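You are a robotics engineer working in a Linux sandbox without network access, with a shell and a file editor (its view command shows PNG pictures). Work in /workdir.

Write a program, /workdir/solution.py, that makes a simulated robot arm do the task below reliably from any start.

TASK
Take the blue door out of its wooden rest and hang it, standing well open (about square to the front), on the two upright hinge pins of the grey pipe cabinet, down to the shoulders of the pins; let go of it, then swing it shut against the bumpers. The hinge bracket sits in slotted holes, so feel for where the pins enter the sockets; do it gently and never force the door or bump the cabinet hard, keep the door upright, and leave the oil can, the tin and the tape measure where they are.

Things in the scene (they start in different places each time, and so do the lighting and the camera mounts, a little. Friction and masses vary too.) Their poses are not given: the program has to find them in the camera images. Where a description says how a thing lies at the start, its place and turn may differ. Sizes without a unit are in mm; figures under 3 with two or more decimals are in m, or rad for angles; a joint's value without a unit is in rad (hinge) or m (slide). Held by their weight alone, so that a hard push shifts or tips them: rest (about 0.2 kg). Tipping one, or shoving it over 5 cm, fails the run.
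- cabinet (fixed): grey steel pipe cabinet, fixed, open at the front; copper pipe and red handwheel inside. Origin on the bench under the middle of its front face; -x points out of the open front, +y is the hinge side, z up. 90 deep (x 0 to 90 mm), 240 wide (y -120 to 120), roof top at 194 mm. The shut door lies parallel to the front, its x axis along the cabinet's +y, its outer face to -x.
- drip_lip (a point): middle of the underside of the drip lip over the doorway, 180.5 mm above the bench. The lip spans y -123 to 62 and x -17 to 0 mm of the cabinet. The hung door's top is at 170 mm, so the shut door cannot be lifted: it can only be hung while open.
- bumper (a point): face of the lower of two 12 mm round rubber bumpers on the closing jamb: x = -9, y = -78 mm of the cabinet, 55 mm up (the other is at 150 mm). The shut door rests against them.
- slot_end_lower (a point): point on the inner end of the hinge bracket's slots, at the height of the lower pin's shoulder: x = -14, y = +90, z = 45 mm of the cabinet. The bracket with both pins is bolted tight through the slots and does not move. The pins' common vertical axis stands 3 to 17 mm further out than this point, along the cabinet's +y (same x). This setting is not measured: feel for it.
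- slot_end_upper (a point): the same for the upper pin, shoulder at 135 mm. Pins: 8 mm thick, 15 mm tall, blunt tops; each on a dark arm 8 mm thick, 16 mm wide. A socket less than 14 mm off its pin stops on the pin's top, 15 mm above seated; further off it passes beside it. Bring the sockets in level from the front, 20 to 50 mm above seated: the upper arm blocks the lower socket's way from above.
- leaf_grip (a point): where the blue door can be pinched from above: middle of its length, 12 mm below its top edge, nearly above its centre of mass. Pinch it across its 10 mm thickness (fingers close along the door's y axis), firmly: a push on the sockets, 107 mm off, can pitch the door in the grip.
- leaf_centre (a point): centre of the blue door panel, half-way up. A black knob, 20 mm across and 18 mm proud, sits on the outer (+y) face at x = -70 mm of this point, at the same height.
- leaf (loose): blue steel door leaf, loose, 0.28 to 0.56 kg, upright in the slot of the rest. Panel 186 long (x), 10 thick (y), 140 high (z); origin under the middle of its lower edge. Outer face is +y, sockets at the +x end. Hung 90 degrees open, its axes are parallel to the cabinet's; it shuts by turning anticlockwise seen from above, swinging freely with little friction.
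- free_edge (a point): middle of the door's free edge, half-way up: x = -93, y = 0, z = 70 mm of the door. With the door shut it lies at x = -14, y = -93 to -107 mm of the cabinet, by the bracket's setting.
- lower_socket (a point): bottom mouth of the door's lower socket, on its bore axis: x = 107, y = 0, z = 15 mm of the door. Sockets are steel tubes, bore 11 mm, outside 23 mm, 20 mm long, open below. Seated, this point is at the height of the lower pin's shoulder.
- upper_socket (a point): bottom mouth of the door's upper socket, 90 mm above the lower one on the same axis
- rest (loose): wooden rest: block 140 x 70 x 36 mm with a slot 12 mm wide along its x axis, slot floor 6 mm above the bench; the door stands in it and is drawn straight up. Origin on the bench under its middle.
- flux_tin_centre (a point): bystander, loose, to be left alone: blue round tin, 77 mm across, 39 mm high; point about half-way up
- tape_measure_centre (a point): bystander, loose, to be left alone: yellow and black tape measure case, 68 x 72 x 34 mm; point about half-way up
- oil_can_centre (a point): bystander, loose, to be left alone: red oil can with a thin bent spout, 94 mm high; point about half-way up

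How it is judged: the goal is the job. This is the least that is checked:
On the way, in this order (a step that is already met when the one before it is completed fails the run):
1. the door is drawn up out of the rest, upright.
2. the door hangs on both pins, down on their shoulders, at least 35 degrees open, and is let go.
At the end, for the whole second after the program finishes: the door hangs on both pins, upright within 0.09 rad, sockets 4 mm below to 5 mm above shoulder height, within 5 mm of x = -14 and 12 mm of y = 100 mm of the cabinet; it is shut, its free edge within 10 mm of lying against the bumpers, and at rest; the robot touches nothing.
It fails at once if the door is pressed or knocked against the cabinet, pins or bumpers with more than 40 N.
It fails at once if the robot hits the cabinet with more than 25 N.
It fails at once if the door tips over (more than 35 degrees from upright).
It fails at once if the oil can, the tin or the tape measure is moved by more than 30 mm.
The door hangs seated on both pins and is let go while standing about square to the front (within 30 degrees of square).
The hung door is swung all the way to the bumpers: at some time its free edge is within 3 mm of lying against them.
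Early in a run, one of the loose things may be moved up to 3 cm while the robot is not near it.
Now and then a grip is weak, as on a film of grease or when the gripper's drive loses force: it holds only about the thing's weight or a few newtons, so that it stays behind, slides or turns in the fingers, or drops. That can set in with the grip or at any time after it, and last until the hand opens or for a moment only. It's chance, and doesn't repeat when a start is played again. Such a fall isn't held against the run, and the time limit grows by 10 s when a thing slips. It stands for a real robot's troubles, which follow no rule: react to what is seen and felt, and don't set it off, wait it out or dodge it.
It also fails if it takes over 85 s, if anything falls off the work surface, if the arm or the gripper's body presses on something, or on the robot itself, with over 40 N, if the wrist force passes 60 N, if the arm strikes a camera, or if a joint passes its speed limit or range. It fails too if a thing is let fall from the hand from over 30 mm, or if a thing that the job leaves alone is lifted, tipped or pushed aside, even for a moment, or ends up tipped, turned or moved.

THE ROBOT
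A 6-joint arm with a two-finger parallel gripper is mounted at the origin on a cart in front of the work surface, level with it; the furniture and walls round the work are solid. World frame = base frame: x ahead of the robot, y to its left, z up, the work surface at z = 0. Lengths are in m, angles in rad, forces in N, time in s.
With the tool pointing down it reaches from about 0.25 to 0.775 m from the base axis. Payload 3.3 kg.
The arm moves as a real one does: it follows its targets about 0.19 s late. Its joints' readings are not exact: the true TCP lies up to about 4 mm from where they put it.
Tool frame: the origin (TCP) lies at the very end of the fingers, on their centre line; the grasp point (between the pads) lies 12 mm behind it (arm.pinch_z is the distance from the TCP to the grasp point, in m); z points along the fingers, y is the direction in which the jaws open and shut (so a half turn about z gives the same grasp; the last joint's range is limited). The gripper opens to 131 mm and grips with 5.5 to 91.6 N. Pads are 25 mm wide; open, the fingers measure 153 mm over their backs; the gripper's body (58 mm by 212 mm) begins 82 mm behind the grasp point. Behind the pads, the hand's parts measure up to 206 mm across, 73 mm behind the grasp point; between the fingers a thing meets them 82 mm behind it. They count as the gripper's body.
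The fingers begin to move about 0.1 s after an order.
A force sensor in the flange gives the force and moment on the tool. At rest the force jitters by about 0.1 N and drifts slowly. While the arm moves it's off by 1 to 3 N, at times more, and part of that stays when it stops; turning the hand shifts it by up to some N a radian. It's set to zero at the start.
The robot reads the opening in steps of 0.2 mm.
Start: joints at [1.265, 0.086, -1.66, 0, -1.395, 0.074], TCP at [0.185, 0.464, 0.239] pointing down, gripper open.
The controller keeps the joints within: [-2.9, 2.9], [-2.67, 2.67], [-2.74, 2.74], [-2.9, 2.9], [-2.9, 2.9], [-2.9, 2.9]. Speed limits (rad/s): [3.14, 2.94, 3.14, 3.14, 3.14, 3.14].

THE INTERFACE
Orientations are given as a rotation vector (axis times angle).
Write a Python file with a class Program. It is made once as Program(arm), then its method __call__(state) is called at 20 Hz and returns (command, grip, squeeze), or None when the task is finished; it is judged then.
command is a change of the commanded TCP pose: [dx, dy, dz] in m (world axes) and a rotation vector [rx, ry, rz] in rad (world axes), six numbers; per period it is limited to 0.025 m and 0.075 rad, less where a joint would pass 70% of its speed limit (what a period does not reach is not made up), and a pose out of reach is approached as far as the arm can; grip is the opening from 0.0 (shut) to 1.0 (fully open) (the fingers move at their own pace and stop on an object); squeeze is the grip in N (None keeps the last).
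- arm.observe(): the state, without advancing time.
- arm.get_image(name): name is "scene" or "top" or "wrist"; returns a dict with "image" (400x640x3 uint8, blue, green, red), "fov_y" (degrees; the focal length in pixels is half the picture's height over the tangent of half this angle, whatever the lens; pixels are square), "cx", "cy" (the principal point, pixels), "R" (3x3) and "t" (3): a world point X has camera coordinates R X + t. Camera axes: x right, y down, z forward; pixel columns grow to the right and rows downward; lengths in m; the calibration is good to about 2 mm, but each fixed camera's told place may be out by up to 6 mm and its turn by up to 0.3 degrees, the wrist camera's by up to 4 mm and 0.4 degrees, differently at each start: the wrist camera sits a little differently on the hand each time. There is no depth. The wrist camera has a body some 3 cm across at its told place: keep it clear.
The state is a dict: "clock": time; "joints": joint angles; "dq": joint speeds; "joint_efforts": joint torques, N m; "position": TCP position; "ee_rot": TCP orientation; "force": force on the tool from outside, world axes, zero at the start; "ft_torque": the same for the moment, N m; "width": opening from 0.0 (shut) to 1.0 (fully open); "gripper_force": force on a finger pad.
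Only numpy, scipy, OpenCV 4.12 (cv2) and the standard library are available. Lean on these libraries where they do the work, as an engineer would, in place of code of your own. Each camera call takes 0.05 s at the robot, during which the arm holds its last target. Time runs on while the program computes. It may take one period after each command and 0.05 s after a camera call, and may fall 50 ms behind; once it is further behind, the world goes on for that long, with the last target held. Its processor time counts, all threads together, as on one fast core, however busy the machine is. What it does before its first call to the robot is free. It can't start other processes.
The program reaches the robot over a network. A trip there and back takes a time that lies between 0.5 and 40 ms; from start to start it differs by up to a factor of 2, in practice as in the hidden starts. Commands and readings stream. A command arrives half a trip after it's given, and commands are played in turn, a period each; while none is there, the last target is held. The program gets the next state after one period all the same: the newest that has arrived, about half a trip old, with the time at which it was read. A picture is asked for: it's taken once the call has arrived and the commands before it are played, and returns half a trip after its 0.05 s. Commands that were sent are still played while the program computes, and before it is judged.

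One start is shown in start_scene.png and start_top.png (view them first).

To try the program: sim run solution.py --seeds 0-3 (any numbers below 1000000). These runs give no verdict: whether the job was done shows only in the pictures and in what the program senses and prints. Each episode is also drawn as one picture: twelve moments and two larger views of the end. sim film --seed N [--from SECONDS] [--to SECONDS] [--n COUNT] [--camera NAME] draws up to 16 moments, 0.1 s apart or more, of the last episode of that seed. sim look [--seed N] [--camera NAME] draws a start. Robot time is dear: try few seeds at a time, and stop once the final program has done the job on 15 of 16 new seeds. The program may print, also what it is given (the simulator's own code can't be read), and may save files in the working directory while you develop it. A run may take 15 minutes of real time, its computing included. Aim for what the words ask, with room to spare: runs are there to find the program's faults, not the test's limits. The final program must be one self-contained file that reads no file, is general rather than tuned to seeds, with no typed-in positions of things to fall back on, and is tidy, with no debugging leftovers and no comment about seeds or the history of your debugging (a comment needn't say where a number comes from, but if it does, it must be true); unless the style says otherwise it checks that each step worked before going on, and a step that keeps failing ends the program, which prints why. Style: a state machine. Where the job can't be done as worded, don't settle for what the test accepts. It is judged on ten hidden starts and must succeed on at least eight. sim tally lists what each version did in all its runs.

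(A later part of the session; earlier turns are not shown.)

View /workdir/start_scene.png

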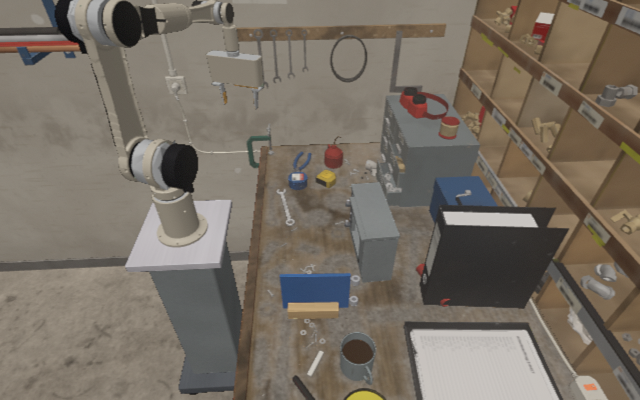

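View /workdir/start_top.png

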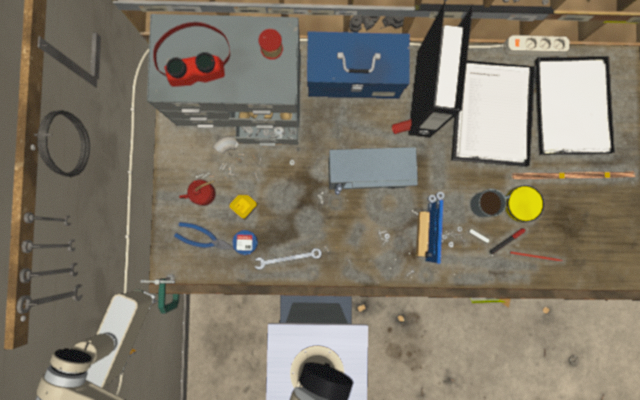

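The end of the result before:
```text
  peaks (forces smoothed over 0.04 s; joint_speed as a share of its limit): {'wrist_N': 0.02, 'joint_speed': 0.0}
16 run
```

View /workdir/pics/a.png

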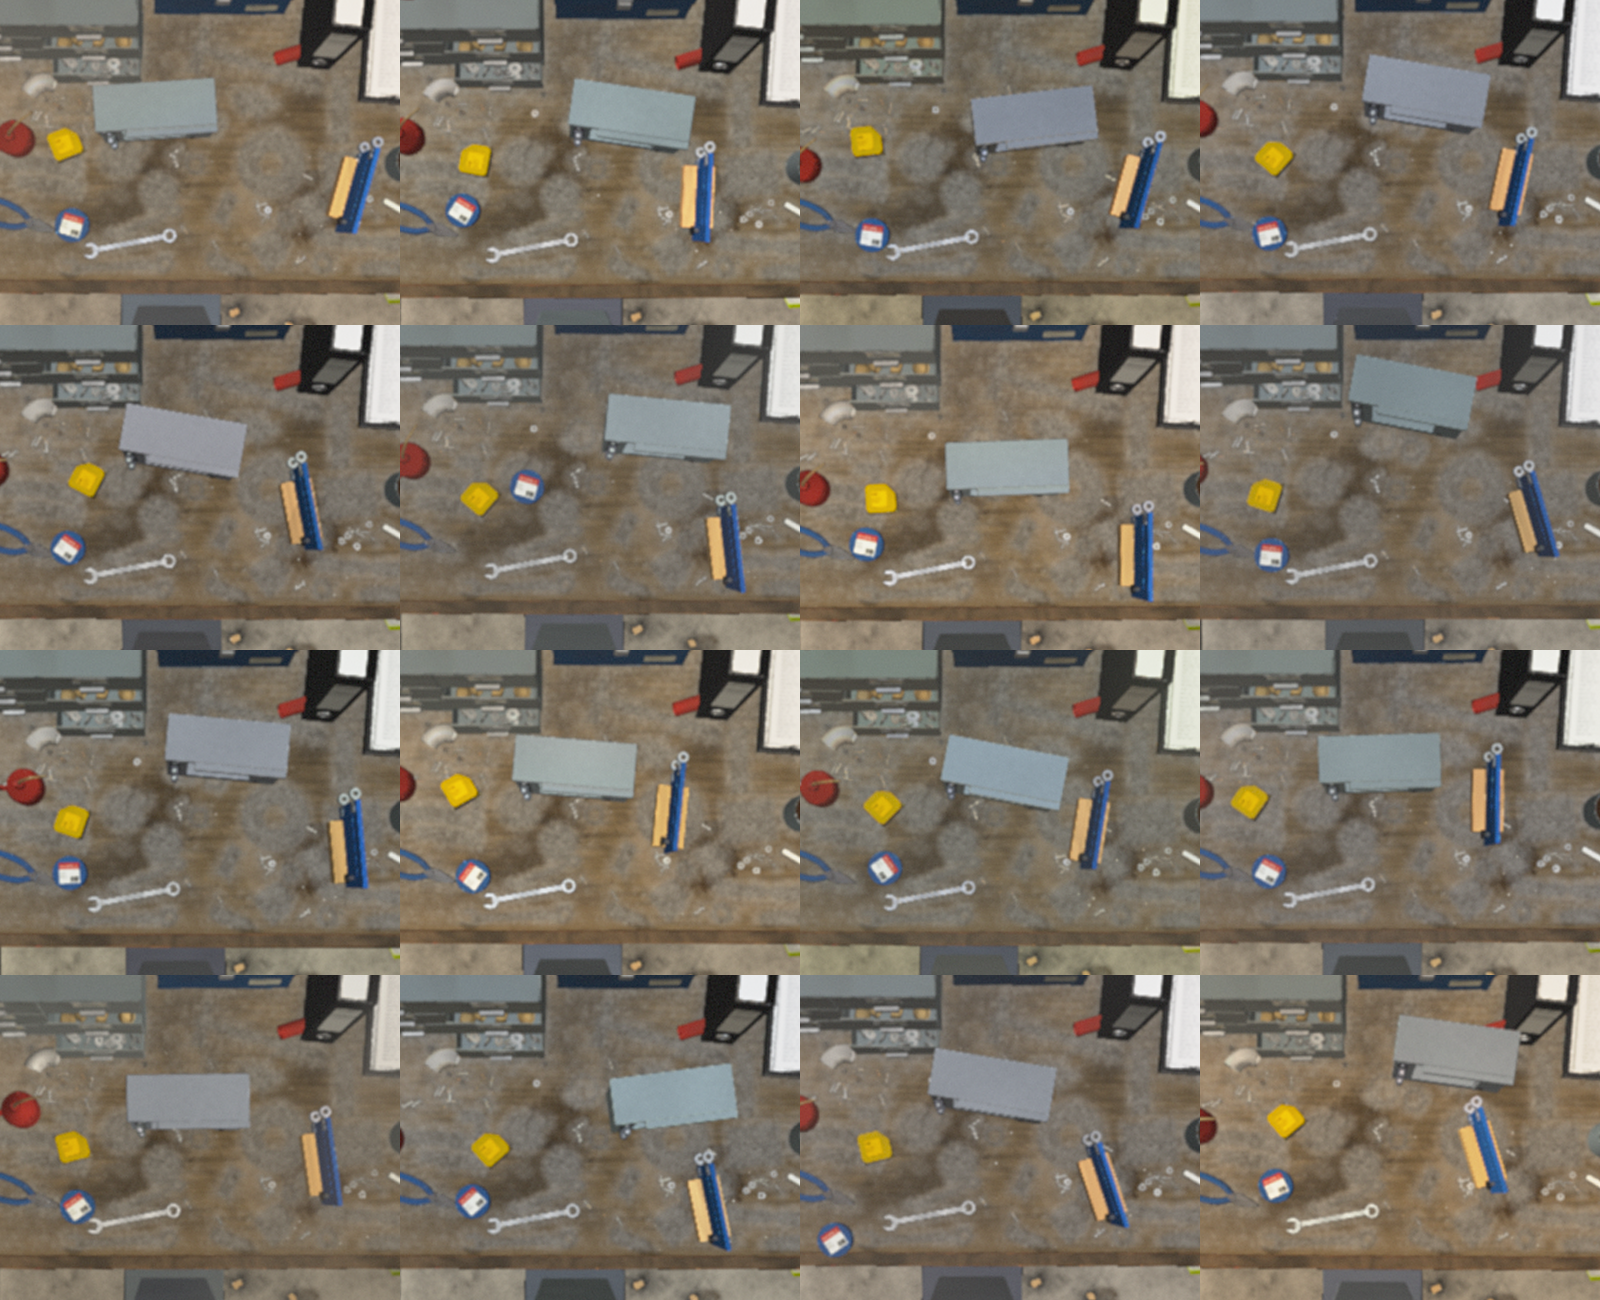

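```bash
cd /workdir; cat > base.py <<'E'
import cv2, numpy as np
from scipy.spatial.transform import Rotation
cv2.setNumThreads(1)
def rot_z(a):
    c,s=np.cos(a),np.sin(a); return np.array([[c,-s,0],[s,c,0],[0,0,1.]])
def down(yaw): return rot_z(yaw)@np.diag([1.,-1,-1])
def proj(c,X):
    f=200/np.tan(np.radians(c['fov_y'])/2); P=X@c['R'].T+c['t']
    return P[...,:2]/P[...,2:]*f+[c['cx'],c['cy']]
def plan(c,centre,yaw,half,step,img=None):
    a=np.arange(-half[0],half[0],step);b=np.arange(-half[1],half[1],step)
    G=np.stack([*np.meshgrid(a,b,indexing='ij'),np.zeros((len(a),len(b)))],-1)@rot_z(yaw).T+centre
    return cv2.remap(c['image'] if img is None else img,proj(c,G).astype('f4'),None,cv2.INTER_LINEAR,borderMode=cv2.BORDER_REPLICATE),G
def find_cab(c):
    lab=cv2.cvtColor(c['image'].astype('f4')/255,cv2.COLOR_BGR2Lab)*np.float32([1,2,2])
    best=(-1e9,)
    for yaw in np.radians(np.arange(-30,31,3)):
        v,G=plan(c,[.55,0,.194],yaw,(.3,.39),.003,lab)
        def box(w,h,im=v): return cv2.blur(im,(w,h))
        m=box(74,25); sd=np.sqrt(np.maximum(box(74,25,v*v)-m*m,0).sum(-1))
        lo,sh=box(74,2),box(2,25)
        def con(im,k,ax): return np.linalg.norm(np.roll(im,-k-2*np.sign(k),ax)-np.roll(im,-k+2*np.sign(k),ax),axis=-1)
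        s=(con(lo,16,0)*con(sh,41,1)*con(sh,-41,1)*np.maximum(con(lo,-21,0),con(lo,-16,0)))**.25/(sd+2)
        s[:24]=s[-24:]=0; s[:,:45]=s[:,-45:]=0
        i=np.unravel_index(s.argmax(),s.shape)
        if s[i]>best[0]: best=(s[i],G[i]-rot_z(yaw)@[.045,0,.194],yaw)
    return best
def blue(im):
    h=cv2.cvtColor(im,cv2.COLOR_BGR2HSV)
    return cv2.inRange(h,(98,100,35),(125,255,255))
def find_door(c):
    v,G=plan(c,[.5,0,.12],0,(.35,.55),.002)
    m=cv2.morphologyEx(blue(v),cv2.MORPH_CLOSE,np.ones((3,3),'u1'))
    out=[]
    for k in cv2.findContours(m,cv2.RETR_EXTERNAL,cv2.CHAIN_APPROX_NONE)[0]:
        P=G[k[:,0,1],k[:,0,0],:2].astype('f4')*1000
        (x,y),(w,h),a=cv2.minAreaRect(P)
        if w<h: w,h,a=h,w,a+90
        if 165<w<225 and h<70 and cv2.contourArea(P)>.55*w*h: out.append((abs(w-190),np.array([x,y,0])/1000,np.radians((a+90)%180-90),w,h))
    return sorted(out,key=lambda o:o[0])
E
cat > t1.py <<'E'
from base import *
import pickle,glob,time
np.set_printoptions(precision=3,suppress=True)
for f in sorted(glob.glob('data/p_*')):
    d=pickle.load(open(f,'rb'));t=time.time()
    s,p,y=find_cab(d['top']); o=find_door(d['top'])
    print(f'{s:.1f}',p,round(np.degrees(y)),len(o),o[0][1],round(np.degrees(o[0][2])),round(o[0][3]),round(o[0][4]),round(time.time()-t,2))
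E
python3 t1.py
cat > probe2.py <<'E'
import sys; sys.path.insert(0,'/workdir')
from base import *
import pickle,time,os
class Program:
    def __init__(s,arm): s.arm=arm; s.g=s.run(); s.grip=1.; s.log=[]; s.shots=[]
    def __call__(s,st):
        s.st=st; s.log.append(st)
        try: c=next(s.g)
        except StopIteration:
            pickle.dump((s.shots,s.log),open(f'/workdir/data/w_{time.time():.3f}.pkl','wb')); return None
        return c,s.grip,s.sq
    def move(s,p,yaw,v=.3):
        p=np.array(p);p0=s.p.copy();y0=s.yaw
        n=int(max(np.linalg.norm(p-p0)/v,abs(yaw-y0)/.8,.3)*1.5*20)+1
        for i in range(1,n+1):
            u=i/n;u=u*u*(3-2*u);q=p0+(p-p0)*u;y=y0+(yaw-y0)*u
            c=np.r_[q-s.p,0,0,y-s.yaw];s.p=q;s.yaw=y; yield c
        yield from s.wait(.5)
    def wait(s,t):
        for i in range(int(t*20)): yield np.zeros(6)
    def shot(s,n,cam='wrist'):
        s.shots.append((n,s.arm.get_image(cam),s.st)); R=Rotation.from_rotvec(s.st['ee_rot']).as_matrix()
        print(n,round(s.st['clock'],2),(s.st['position']-s.p)*1000,np.degrees(Rotation.from_matrix(R@down(s.yaw).T).as_rotvec()),s.st['force'],s.st['ft_torque'],s.st['width'],s.st['gripper_force'])
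    def run(s):
        np.set_printoptions(precision=3,suppress=True)
        s.sq=60;top=s.arm.get_image('top');_,cp,cy=find_cab(top);_,dp,dy,_,_=find_door(top)[0]
        s.shots.append(('top',top,s.st)); s.shots.append(('scene',s.arm.get_image('scene'),s.st)); s.log.append((cp,cy,dp,dy))
        s.p=s.st['position'].copy();R=Rotation.from_rotvec(s.st['ee_rot']).as_matrix();s.yaw=np.arctan2(R[1,0],R[0,0])
        C=lambda *x:cp+rot_z(cy)@x; D=lambda *x:dp+rot_z(dy)@x
        for i,x in enumerate([(-.10,0.016,.26),(-.121,.1,.20),(-.121,.1,.135),(-.10,.13,.135),(-.19,.1,.135),(-.19,.0,.135)]):
            yield from s.move(C(*x),cy); s.shot(f'c{i}')
        yield from s.move(C(-.19,0,.24),cy)
        yield from s.move(D(-.04,0,.24),dy); s.shot('d0')
        yield from s.move(D(0,0,.17),dy); s.shot('d1')
        s.grip=.4
        yield from s.move(D(0.0,0,.09),dy,.1); s.shot('d2');s.shot('d2s','scene')
        yield from s.move(D(0.0,0,.2),dy,.2); s.grip=0
        yield from s.wait(1); s.shot('closed'); s.shot('closeds','scene')
E
```

```text
6.5 [ 0.649 -0.056  0.   ] 6 1 [ 0.458 -0.351  0.   ] -13 187 38 0.53
6.6 [ 0.682 -0.032  0.   ] -6 1 [ 0.508 -0.317  0.   ] -3 186 37 0.39
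10.1 [ 0.538 -0.045  0.   ] 12 1 [ 0.53  -0.227  0.   ] 4 187 30 0.4
8.1 [ 0.575 -0.039  0.   ] -12 1 [ 0.543 -0.279  0.   ] 1 186 36 0.37
7.6 [ 0.635 -0.212  0.   ] -3 1 [ 0.473 -0.317  0.   ] 0 186 38 0.28
7.1 [ 0.628 -0.042  0.   ] 0 1 [ 0.442 -0.367  0.   ] -2 184 24 0.27
6.8 [ 0.647 -0.028  0.   ] -6 2 [ 0.489 -0.22   0.   ] -10 187 27 0.28
6.8 [ 0.648 -0.037  0.   ] 3 1 [ 0.411 -0.262  0.   ] 6 186 33 0.3
7.0 [0.594 0.038 0.   ] 6 1 [ 0.474 -0.392  0.   ] -18 192 41 0.3
8.9 [ 0.584 -0.106  0.   ] -6 2 [ 0.459 -0.271  0.   ] -2 186 36 0.29
9.8 [ 0.578 -0.121  0.   ] 6 1 [ 0.487 -0.353  0.   ] -16 194 39 0.29
7.3 [ 0.629 -0.09   0.   ] -12 1 [ 0.492 -0.303  0.   ] -15 193 34 0.29
9.8 [ 0.582 -0.008  0.   ] -9 1 [ 0.492 -0.281  0.   ] 9 185 35 0.27
7.7 [ 0.61 -0.18  0.  ] -3 1 [ 0.402 -0.333  0.   ] 6 187 34 0.27
8.2 [ 0.529 -0.064  0.   ] 3 1 [ 0.387 -0.356  0.   ] 0 186 40 0.28
6.1 [ 0.683 -0.065  0.   ] -12 1 [ 0.475 -0.352  0.   ] 16 185 25 0.28
7.9 [ 0.62 -0.1   0.  ] -3 1 [ 0.466 -0.381  0.   ] 3 187 43 0.28
8.5 [0.58  0.004 0.   ] -3 1 [ 0.545 -0.212  0.   ] -6 189 23 0.28
10.8 [ 0.569 -0.052  0.   ] -9 1 [ 0.507 -0.261  0.   ] -9 187 24 0.29
7.9 [ 0.59 -0.01  0.  ] 3 1 [ 0.561 -0.25   0.   ] -1 190 30 0.28
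9.9 [ 0.562 -0.024  0.   ] 0 1 [ 0.48  -0.337  0.   ] 8 182 9 0.27
9.3 [ 0.57 -0.2   0.  ] 9 1 [ 0.383 -0.295  0.   ] 11 186 33 0.32
9.2 [ 0.595 -0.025  0.   ] -9 1 [ 0.428 -0.282  0.   ] 18 188 31 0.28
5.8 [ 0.668 -0.155  0.   ] -9 1 [ 0.504 -0.241  0.   ] 15 186 33 0.26
```

```bash
cd /workdir; time sim run probe2.py --seeds 0-1; cat > v3.py <<'E'
import cv2,numpy as np,pickle,glob,sys
f=sorted(glob.glob('data/w_*'))[int(sys.argv[1])]
S,L=pickle.load(open(f,'rb'))
t=[s[1]['image'] for s in S[2:]]
cv2.imwrite('pics/a.png',np.vstack([np.hstack(t[i:i+3]) for i in range(0,12,3)]))
E
python3 v3.py 0
```

View /workdir/pics/a.png

```text
seed 0: ran (18.83 s, 0.2 s of it while the program computed)
  peaks (forces smoothed over 0.04 s; joint_speed as a share of its limit): {'wrist_N': 2.0, 'joint_speed': 0.23}
  printed:
    c0 3.61 [-0.066  0.544  0.516] [ 0.008 -0.016  0.039] [ 5.108 -7.107 -0.506] [-0.241 -0.177 -0.078] 0.9998856533008081 0.0
    c1 4.71 [ 0.409 -0.418  1.233] [ 0.018 -0.048 -0.064] [ 5.858 -8.121  0.353] [-0.277 -0.202 -0.075] 0.9998856533008081 0.0
    c2 5.76 [0.428 0.274 1.136] [ 0.021 -0.061 -0.009] [ 6.201 -8.011 -0.208] [-0.267 -0.216 -0.097] 0.9998856533008081 0.0
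    c3 6.82 [0.03  0.087 0.646] [ 0.017 -0.036 -0.013] [ 5.617 -7.421 -0.635] [-0.254 -0.189 -0.076] 0.9998856533008081 0.0
    c4 7.87 [ 0.509  0.218 -0.055] [-0.036  0.123 -0.015] [ 7.091 -7.266 -0.186] [-0.251 -0.232 -0.085] 0.9998856533008081 0.0
    c5 8.97 [0.559 1.041 0.195] [ 0.008 -0.03   0.07 ] [ 5.875 -7.876  0.01 ] [-0.26  -0.195 -0.078] 0.9998856533008081 0.0
    d0 12.12 [-0.022  0.564  0.953] [-0.036 -0.032  0.03 ] [ 6.623 -5.722 -0.578] [-0.206 -0.21  -0.066] 0.9998856533008081 0.0
    d1 13.18 [ 0.042 -0.096  1.583] [-0.048 -0.063 -0.004] [ 5.997 -5.994  0.104] [-0.199 -0.212 -0.065] 0.9998856533008081 0.0
    d2 14.97 [0.187 0.029 0.721] [-0.026 -0.016  0.002] [ 6.006 -5.83  -0.502] [-0.203 -0.191 -0.072] 0.40051837170300353 0.0
    d2s 14.97 [0.187 0.029 0.721] [-0.026 -0.016  0.002] [ 6.006 -5.83  -0.502] [-0.203 -0.191 -0.072] 0.40051837170300353 0.0
    closed 17.43 [0.116 0.232 0.41 ] [ 0.005 -0.002 -0.006] [ 6.105 -5.877 -0.915] [-0.195 -0.208 -0.084] 0.002820551913401433 0.0
    closeds 17.43 [0.116 0.232 0.41 ] [ 0.005 -0.002 -0.006] [ 6.105 -5.877 -0.915] [-0.195 -0.208 -0.084] 0.002820551913401433 0.0
seed 1: stopped at 13.83 s: the force at the wrist passed 60 N (13.83 s, 0.17 s of it while the program computed)
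  peaks (forces smoothed over 0.04 s; joint_speed as a share of its limit): {'wrist_N': 61.02, 'joint_speed': 0.25}
  printed:
    c0 3.68 [-0.123  0.544  0.51 ] [ 0.006 -0.003  0.032] [-4.582  0.46  -0.452] [ 0.013  0.026 -0.001] 0.9998856533008081 0.0
    c1 4.78 [ 0.724 -0.348  0.774] [ 0.009 -0.017 -0.065] [-4.725 -0.335  0.147] [ 0.018  0.024 -0.009] 0.9998856533008081 0.0
    c2 5.83 [0.507 0.275 1.233] [ 0.02  -0.085 -0.007] [-5.071 -0.613  0.51 ] [-0.002  0.027 -0.016] 0.9998856533008081 0.0
    c3 6.89 [-0.039  0.     0.508] [ 0.007 -0.006 -0.019] [-4.555 -0.357  0.048] [-0.003  0.042 -0.001] 0.9998856533008081 0.0
    c4 7.94 [1.11  0.842 0.138] [0.005 0.005 0.048] [-4.04  -0.806  0.459] [-0.011  0.012 -0.026] 0.9998856533008081 0.0
    c5 9.04 [-0.653  0.838  0.511] [-0.01   0.044  0.069] [-4.948 -0.236 -0.515] [-0.001  0.037 -0.014] 0.9998856533008081 0.0
    d0 11.65 [-0.115  0.502  1.184] [-0.045 -0.072  0.033] [-5.053 -0.234 -0.064] [ 0.01   0.022 -0.028] 0.9998856533008081 0.0
    d1 12.7 [-0.015 -0.054  1.494] [-0.036 -0.058 -0.005] [-5.991  0.54   1.182] [ 0.014  0.026 -0.008] 0.9998856533008081 0.0
seed 0 drawn, picture: /workdir/pics/film_26_0.png
seed 1 drawn, picture: /workdir/pics/film_26_1.png
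2 run

real	0m23.278s
user	0m0.050s
sys	0m0.004s
```

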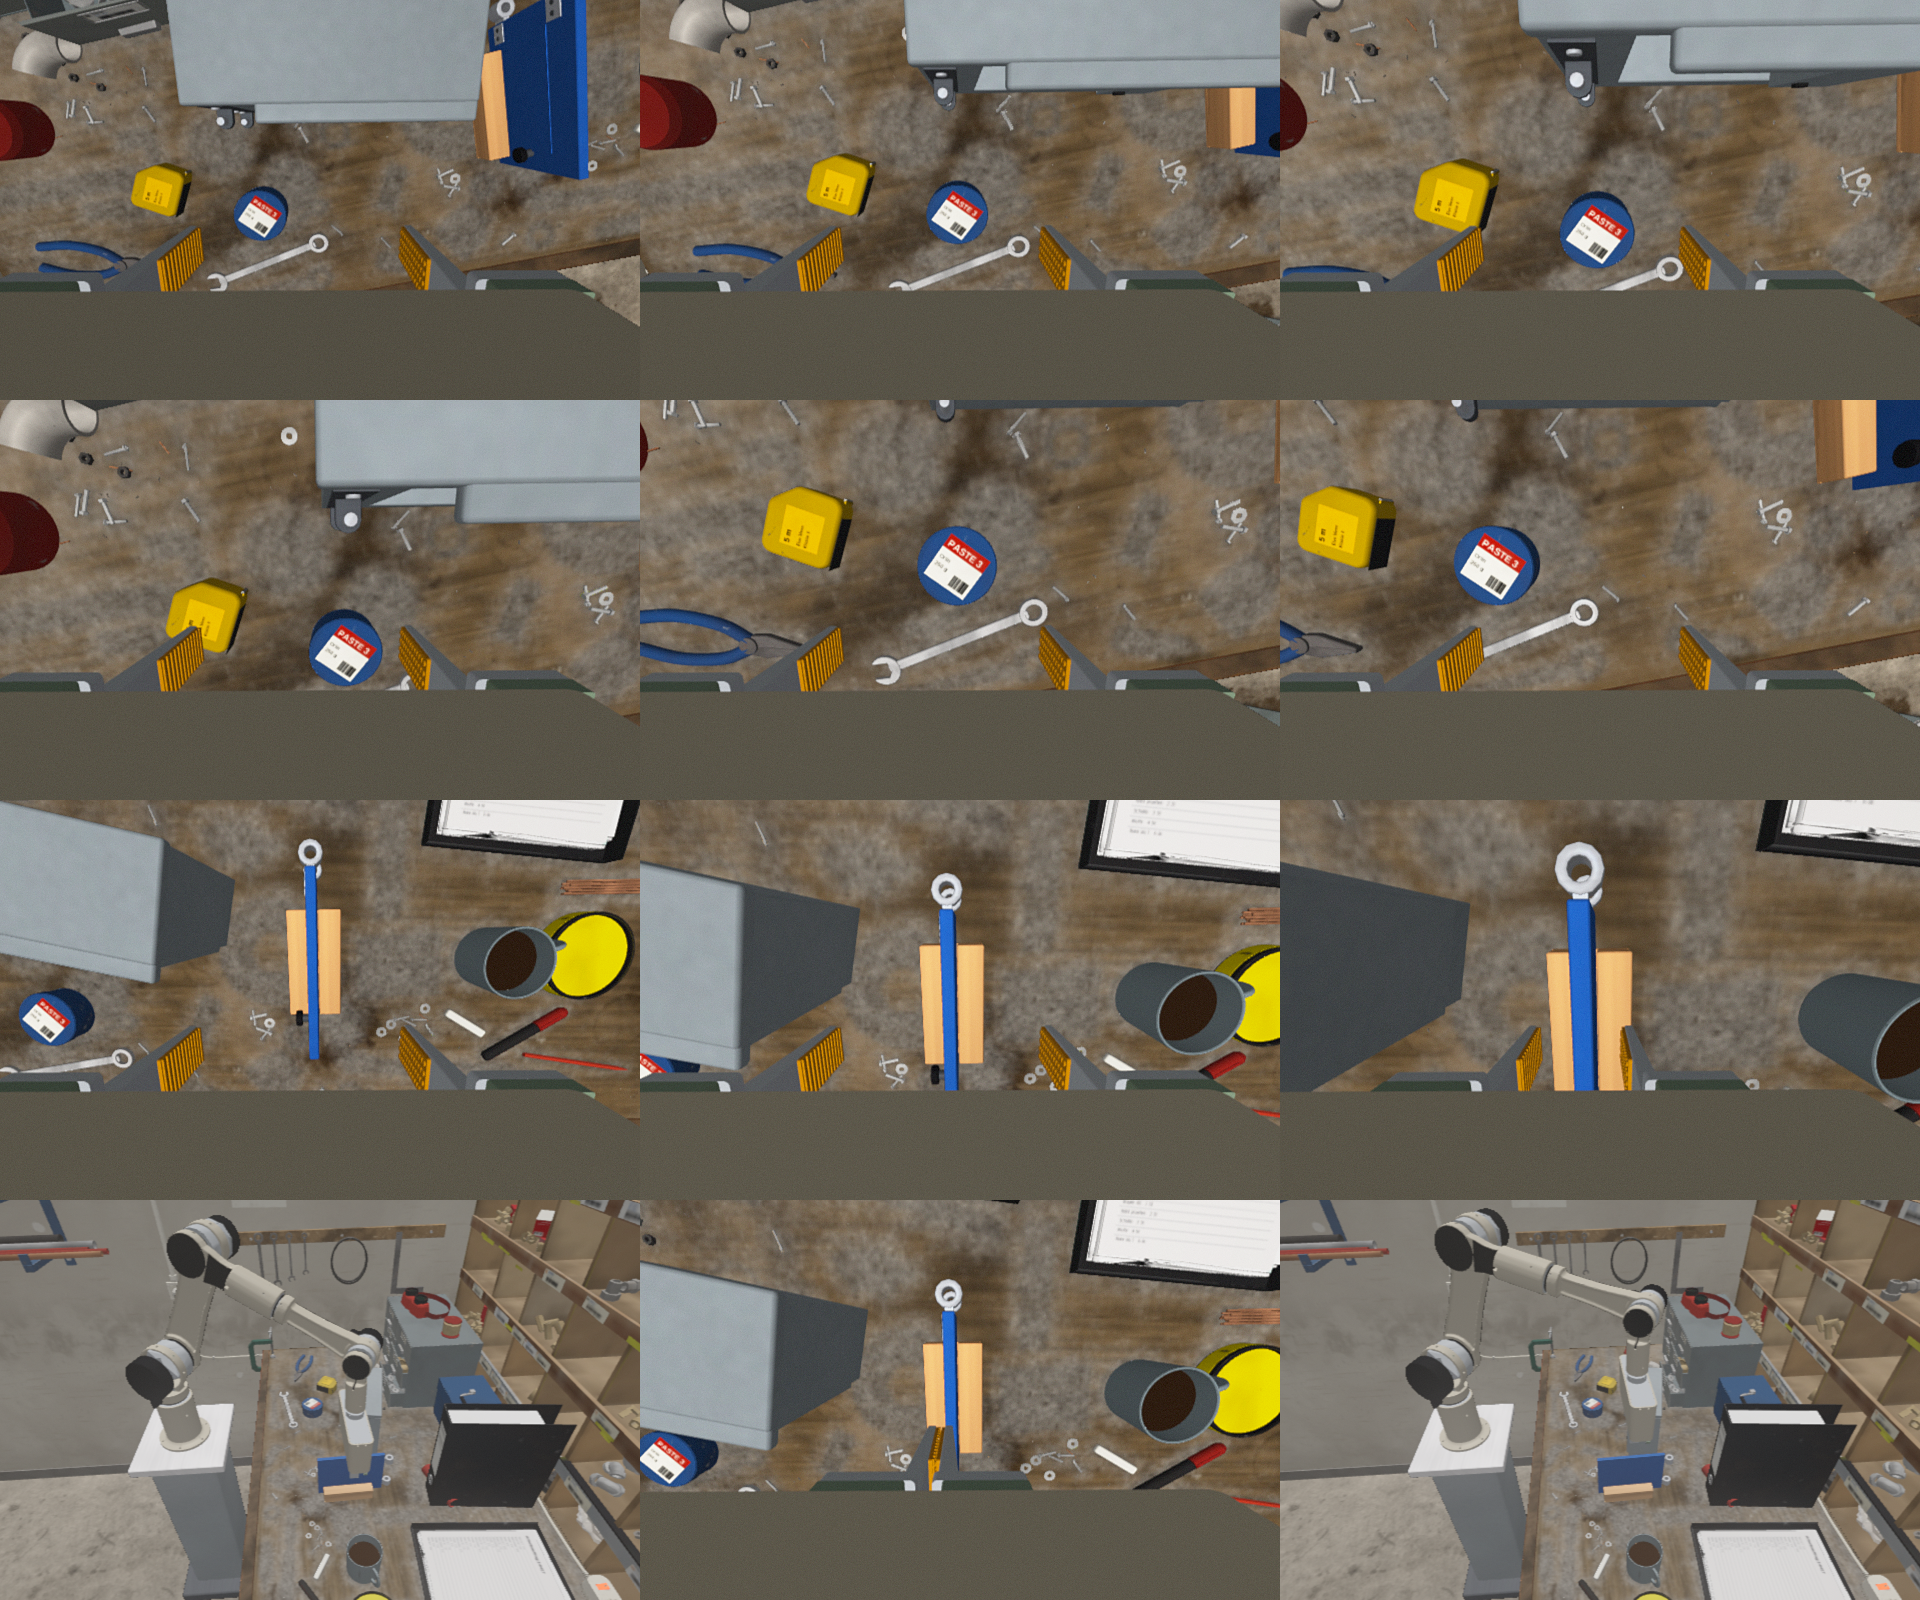

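View /workdir/pics/film_26_1.png

```bash
cd /workdir; ls data/w_*; python3 -c "
import cv2,numpy as np,pickle,glob
S,L=pickle.load(open(sorted(glob.glob('data/w_*'))[0],'rb'))
S={s[0]:s[1]['image'] for s in S}
z=lambda n,x,y:cv2.resize(S[n][y:y+130,x:x+130],None,fx=4,fy=4,interpolation=cv2.INTER_CUBIC)
cv2.imwrite('pics/b.png',np.vstack([np.hstack([z('c0',170,50),z('c1',240,30),z('c2',230,10)]),np.hstack([z('c3',290,50),z('d1',240,40),z('d2',240,20)])]))
"
```

View /workdir/pics/b.png

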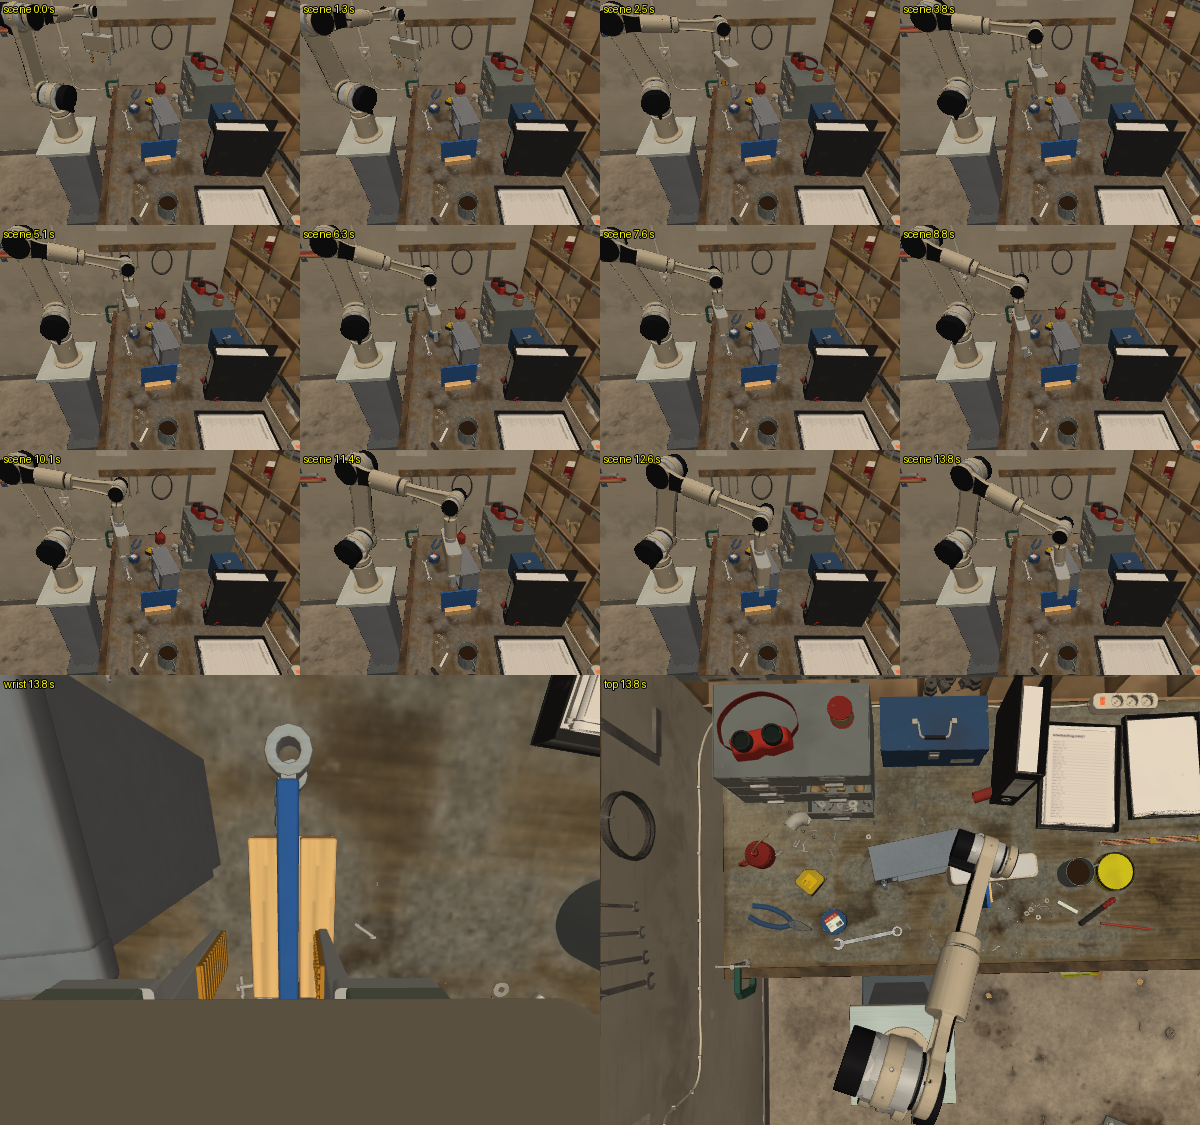

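```text
data/w_1799222208.120.pkl
```

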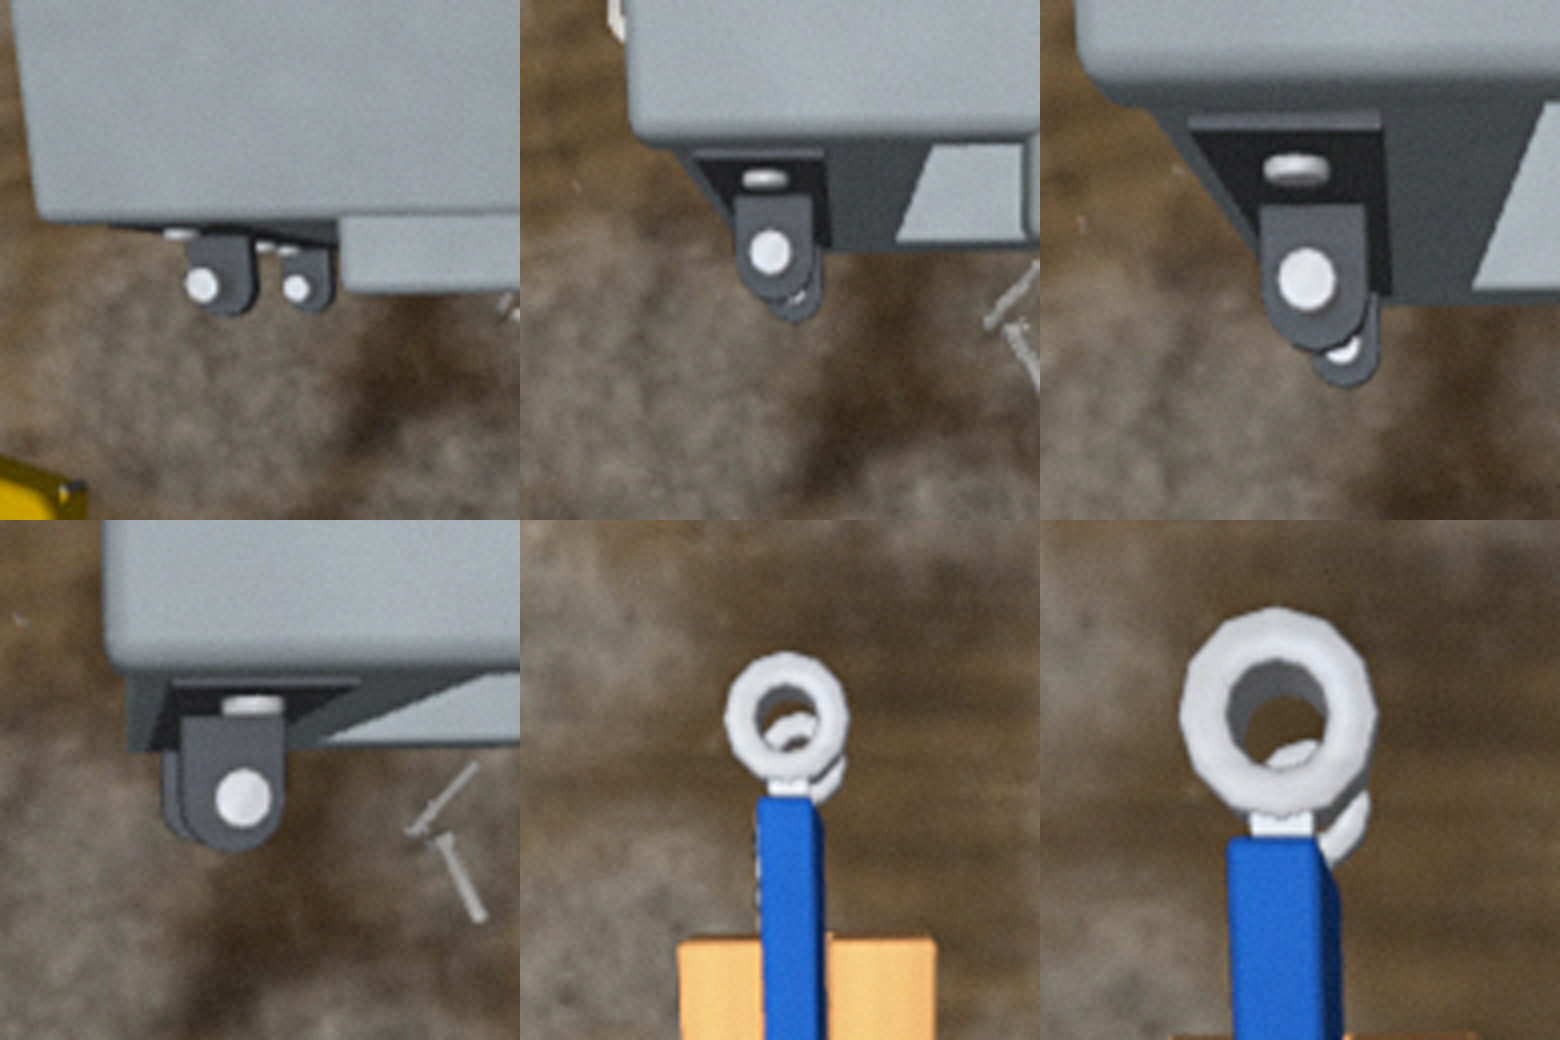

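```bash
cd /workdir; cat > t2.py <<'E'
from base import *
import pickle,glob,time
np.set_printoptions(precision=1,suppress=True,linewidth=200)
for f in sorted(glob.glob('data/p_*')):
    d=pickle.load(open(f,'rb'))
    s,p,y=find_cab(d['top']); o=find_door(d['top'])[0]
    v,G=plan(d['top'],[.5,0,.03],0,(.35,.55),.002)
    h=cv2.cvtColor(v,cv2.COLOR_BGR2HSV); out=[]
    for m in (blue(v),cv2.inRange(h,(20,170,100),(35,255,255))):
      for k in cv2.findContours(cv2.morphologyEx(m,cv2.MORPH_CLOSE,np.ones((5,5),'u1')),cv2.RETR_EXTERNAL,cv2.CHAIN_APPROX_NONE)[0]:
        P=G[k[:,0,1],k[:,0,0],:2].astype('f4')*1000
        c,r=cv2.minEnclosingCircle(P)
        if 30<r<55 and c[1]>-300:
            q=rot_z(-y)@(np.r_[c,0]-p*1000)-[-14,100,0]; out.append(np.r_[np.hypot(*q[:2]),np.degrees(np.arctan2(-q[1],-q[0])),r])
    dq=rot_z(-y)@(o[1]-p)*1000
    w=d['wrist']; m=cv2.inRange(cv2.cvtColor(w['image'],cv2.COLOR_BGR2HSV),(12,190,70),(24,255,255)); m[:200]=0;m[:,470:]=0
    L=np.argwhere(m[:,:290]);R=np.argwhere(m[:,330:])+[0,330]
    print(out,'door',dq[:2],round(np.degrees(o[2]-y)),'pads',L[:,1].max(),R[:,1].min(),L[:,0].min(),R[:,0].min())
Rt=Rotation.from_rotvec(d['st']['ee_rot']).as_matrix()
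print(proj(w,np.array([[.0125,-.0655,0],[.0125,.0655,0],[-.0125,-.0655,0],[-.0125,.0655,0]])@Rt.T+d['st']['position']))
S,L=pickle.load(open(sorted(glob.glob('data/w_*'))[0],'rb'))
S={s[0]:s[1] for s in S}
def tri(obs):
    A=[];b=[]
    for n,uv in obs.items():
        c=S[n];f=200/np.tan(np.radians(c['fov_y'])/2);o=-c['R'].T@c['t'];r=c['R'].T@[(uv[0]-c['cx'])/f,(uv[1]-c['cy'])/f,1];r/=np.linalg.norm(r)
        M=np.eye(3)-np.outer(r,r);A.append(M);b.append(M@o)
    X=np.linalg.lstsq(np.vstack(A),np.hstack(b))[0];print(X*1000,[proj(S[n],X)-uv for n,uv in obs.items()])
tri({'c0':(170+202/4-.4,50+285/4-.4),'c1':(240+250/4-.4,30+252/4-.4),'c2':(230+267/4-.4,10+279/4-.4),'c3':(290+243/4-.4,50+279/4-.4)})
tri({'c0':(261,215),'c4':(317,166),'c5':(216,165),'c2':(317,233),'d0':(48,218)})
cv2.imwrite('pics/b.png',cv2.resize(S['c2']['image'][190:310,130:470],None,fx=4,fy=4,interpolation=cv2.INTER_CUBIC))
E
python3 t2.py
```

View /workdir/pics/b.png

```text
[array([287.7, -45.5,  36.4]), array([162.9, -67.7,  42.3])] door [-221.6 -273.7] -19 pads 201 397 225 224
[array([269.9, -21.9,  37.8]), array([203. , -48.6,  43.1])] door [-144.1 -301.2] 3 pads 204 397 227 228
[array([185.2, -69.7,  38.3]), array([ 226.8, -108.1,   43.2])] door [ -45.4 -175.7] -8 pads 198 393 227 227
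[array([132.5,   3.1,  37.2]), array([167.6, -55.9,  42.7])] door [  18.  -241.2] 13 pads 203 370 228 227
[array([403.9, -55.8,  38. ]), array([313. , -68.1,  42.6])] door [-156.3 -113.6] 3 pads 204 398 219 219
[array([273.1, -42.6,  37.4]), array([182.2, -72.8,  41.2])] door [-185.7 -324.9] -2 pads 202 399 226 225
[array([301.9, -27.4,  38.1]), array([219.9, -53.5,  42.3])] door [-136.5 -206.8] -4 pads 204 396 222 221
[array([274.5, -40.4,  37.9]), array([171.2, -60.1,  42.2])] door [-248.4 -212.8] 3 pads 200 395 225 224
[array([287.7, -70.7,  48.4]), array([188.4, -34.3,  35.5]), array([ 112.9, -102.7,   42.7])] door [-164.4 -414.6] -24 pads 200 392 227 226
[array([296.8, -54.5,  37.8]), array([232.4, -76.2,  41.9])] door [-106.7 -177.1] 4 pads 206 398 227 228
[array([307.4, -61.5,  37.8]), array([ 268.3, -103.8,   42.4])] door [-115.  -221.1] -22 pads 200 395 225 226
[array([339.5, -29.9,  37.8]), array([231.8, -57.8,  42.3])] door [ -89.3 -236.3] -3 pads 204 400 224 225
[array([232.3, -30.8,  37.8]), array([108.9, -68.6,  42.1])] door [ -46.7 -283.4] 18 pads 199 397 223 223
[array([197.7, -68.8,  36.2]), array([307.4, -71.2,  42.3])] door [-199.6 -163. ] 9 pads 204 401 224 225
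[array([231.3, -68.3,  37.6]), array([178. , -95.9,  42.8])] door [-157.4 -284. ] -3 pads 203 398 227 227
[array([361.1, -21.6,  37.3]), array([270.6, -40.6,  41.6])] door [-144.1 -323.5] 28 pads 194 392 225 225
[array([311.6, -46.1,  37.9]), array([247.7, -66.6,  42.5])] door [-138.8 -288.6] 6 pads 200 397 228 229
[array([213.1, -33.2,  37.7]), array([158.7, -95.5,  43.4])] door [ -24. -218.] -3 pads 202 398 228 229
[array([218.5, -35.4,  37.4]), array([158.4, -75.6,  41.2])] door [ -28.7 -216.1] 0 pads 199 397 221 222
[array([220.9, -45.7,  37.6]), array([193.8, -92.6,  41.6])] door [ -41.1 -238.2] -4 pads 198 394 225 225
[array([217.5, -40.9,  38.3]), array([156.7, -79.3,  43.4])] door [ -81.8 -313.3] 8 pads 201 397 225 225
[array([364.7, -75.6,  38.4]), array([294.8, -94.3,  42.2])] door [-199.3  -64.7] 2 pads 204 397 225 225
[array([375. , -30.9,  37. ]), array([169.1, -53.8,  42.5])] door [-124.1 -279.4] 27 pads 202 398 223 223
[array([363.7, -39.9,  35.1]), array([269.2, -61.9,  42.4])] door [-148.4 -110.1] 24 pads 201 363 227 208
[[198.8 221. ]
 [396.2 220.9]
 [202.6 255.6]
 [393.9 255.5]]
[573.5  61.6 153.6] [array([ 0.2, -0.1]), array([ 0. , -0.4]), array([-0.7,  0.2]), array([0.3, 0.4])]
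[444.1  79.1  42.5] [array([-0.2, -0.5]), array([ 0.2, -1.1]), array([-2.9, -0.1]), array([ 0.7, -0.2]), array([1.7, 1.6])]
```

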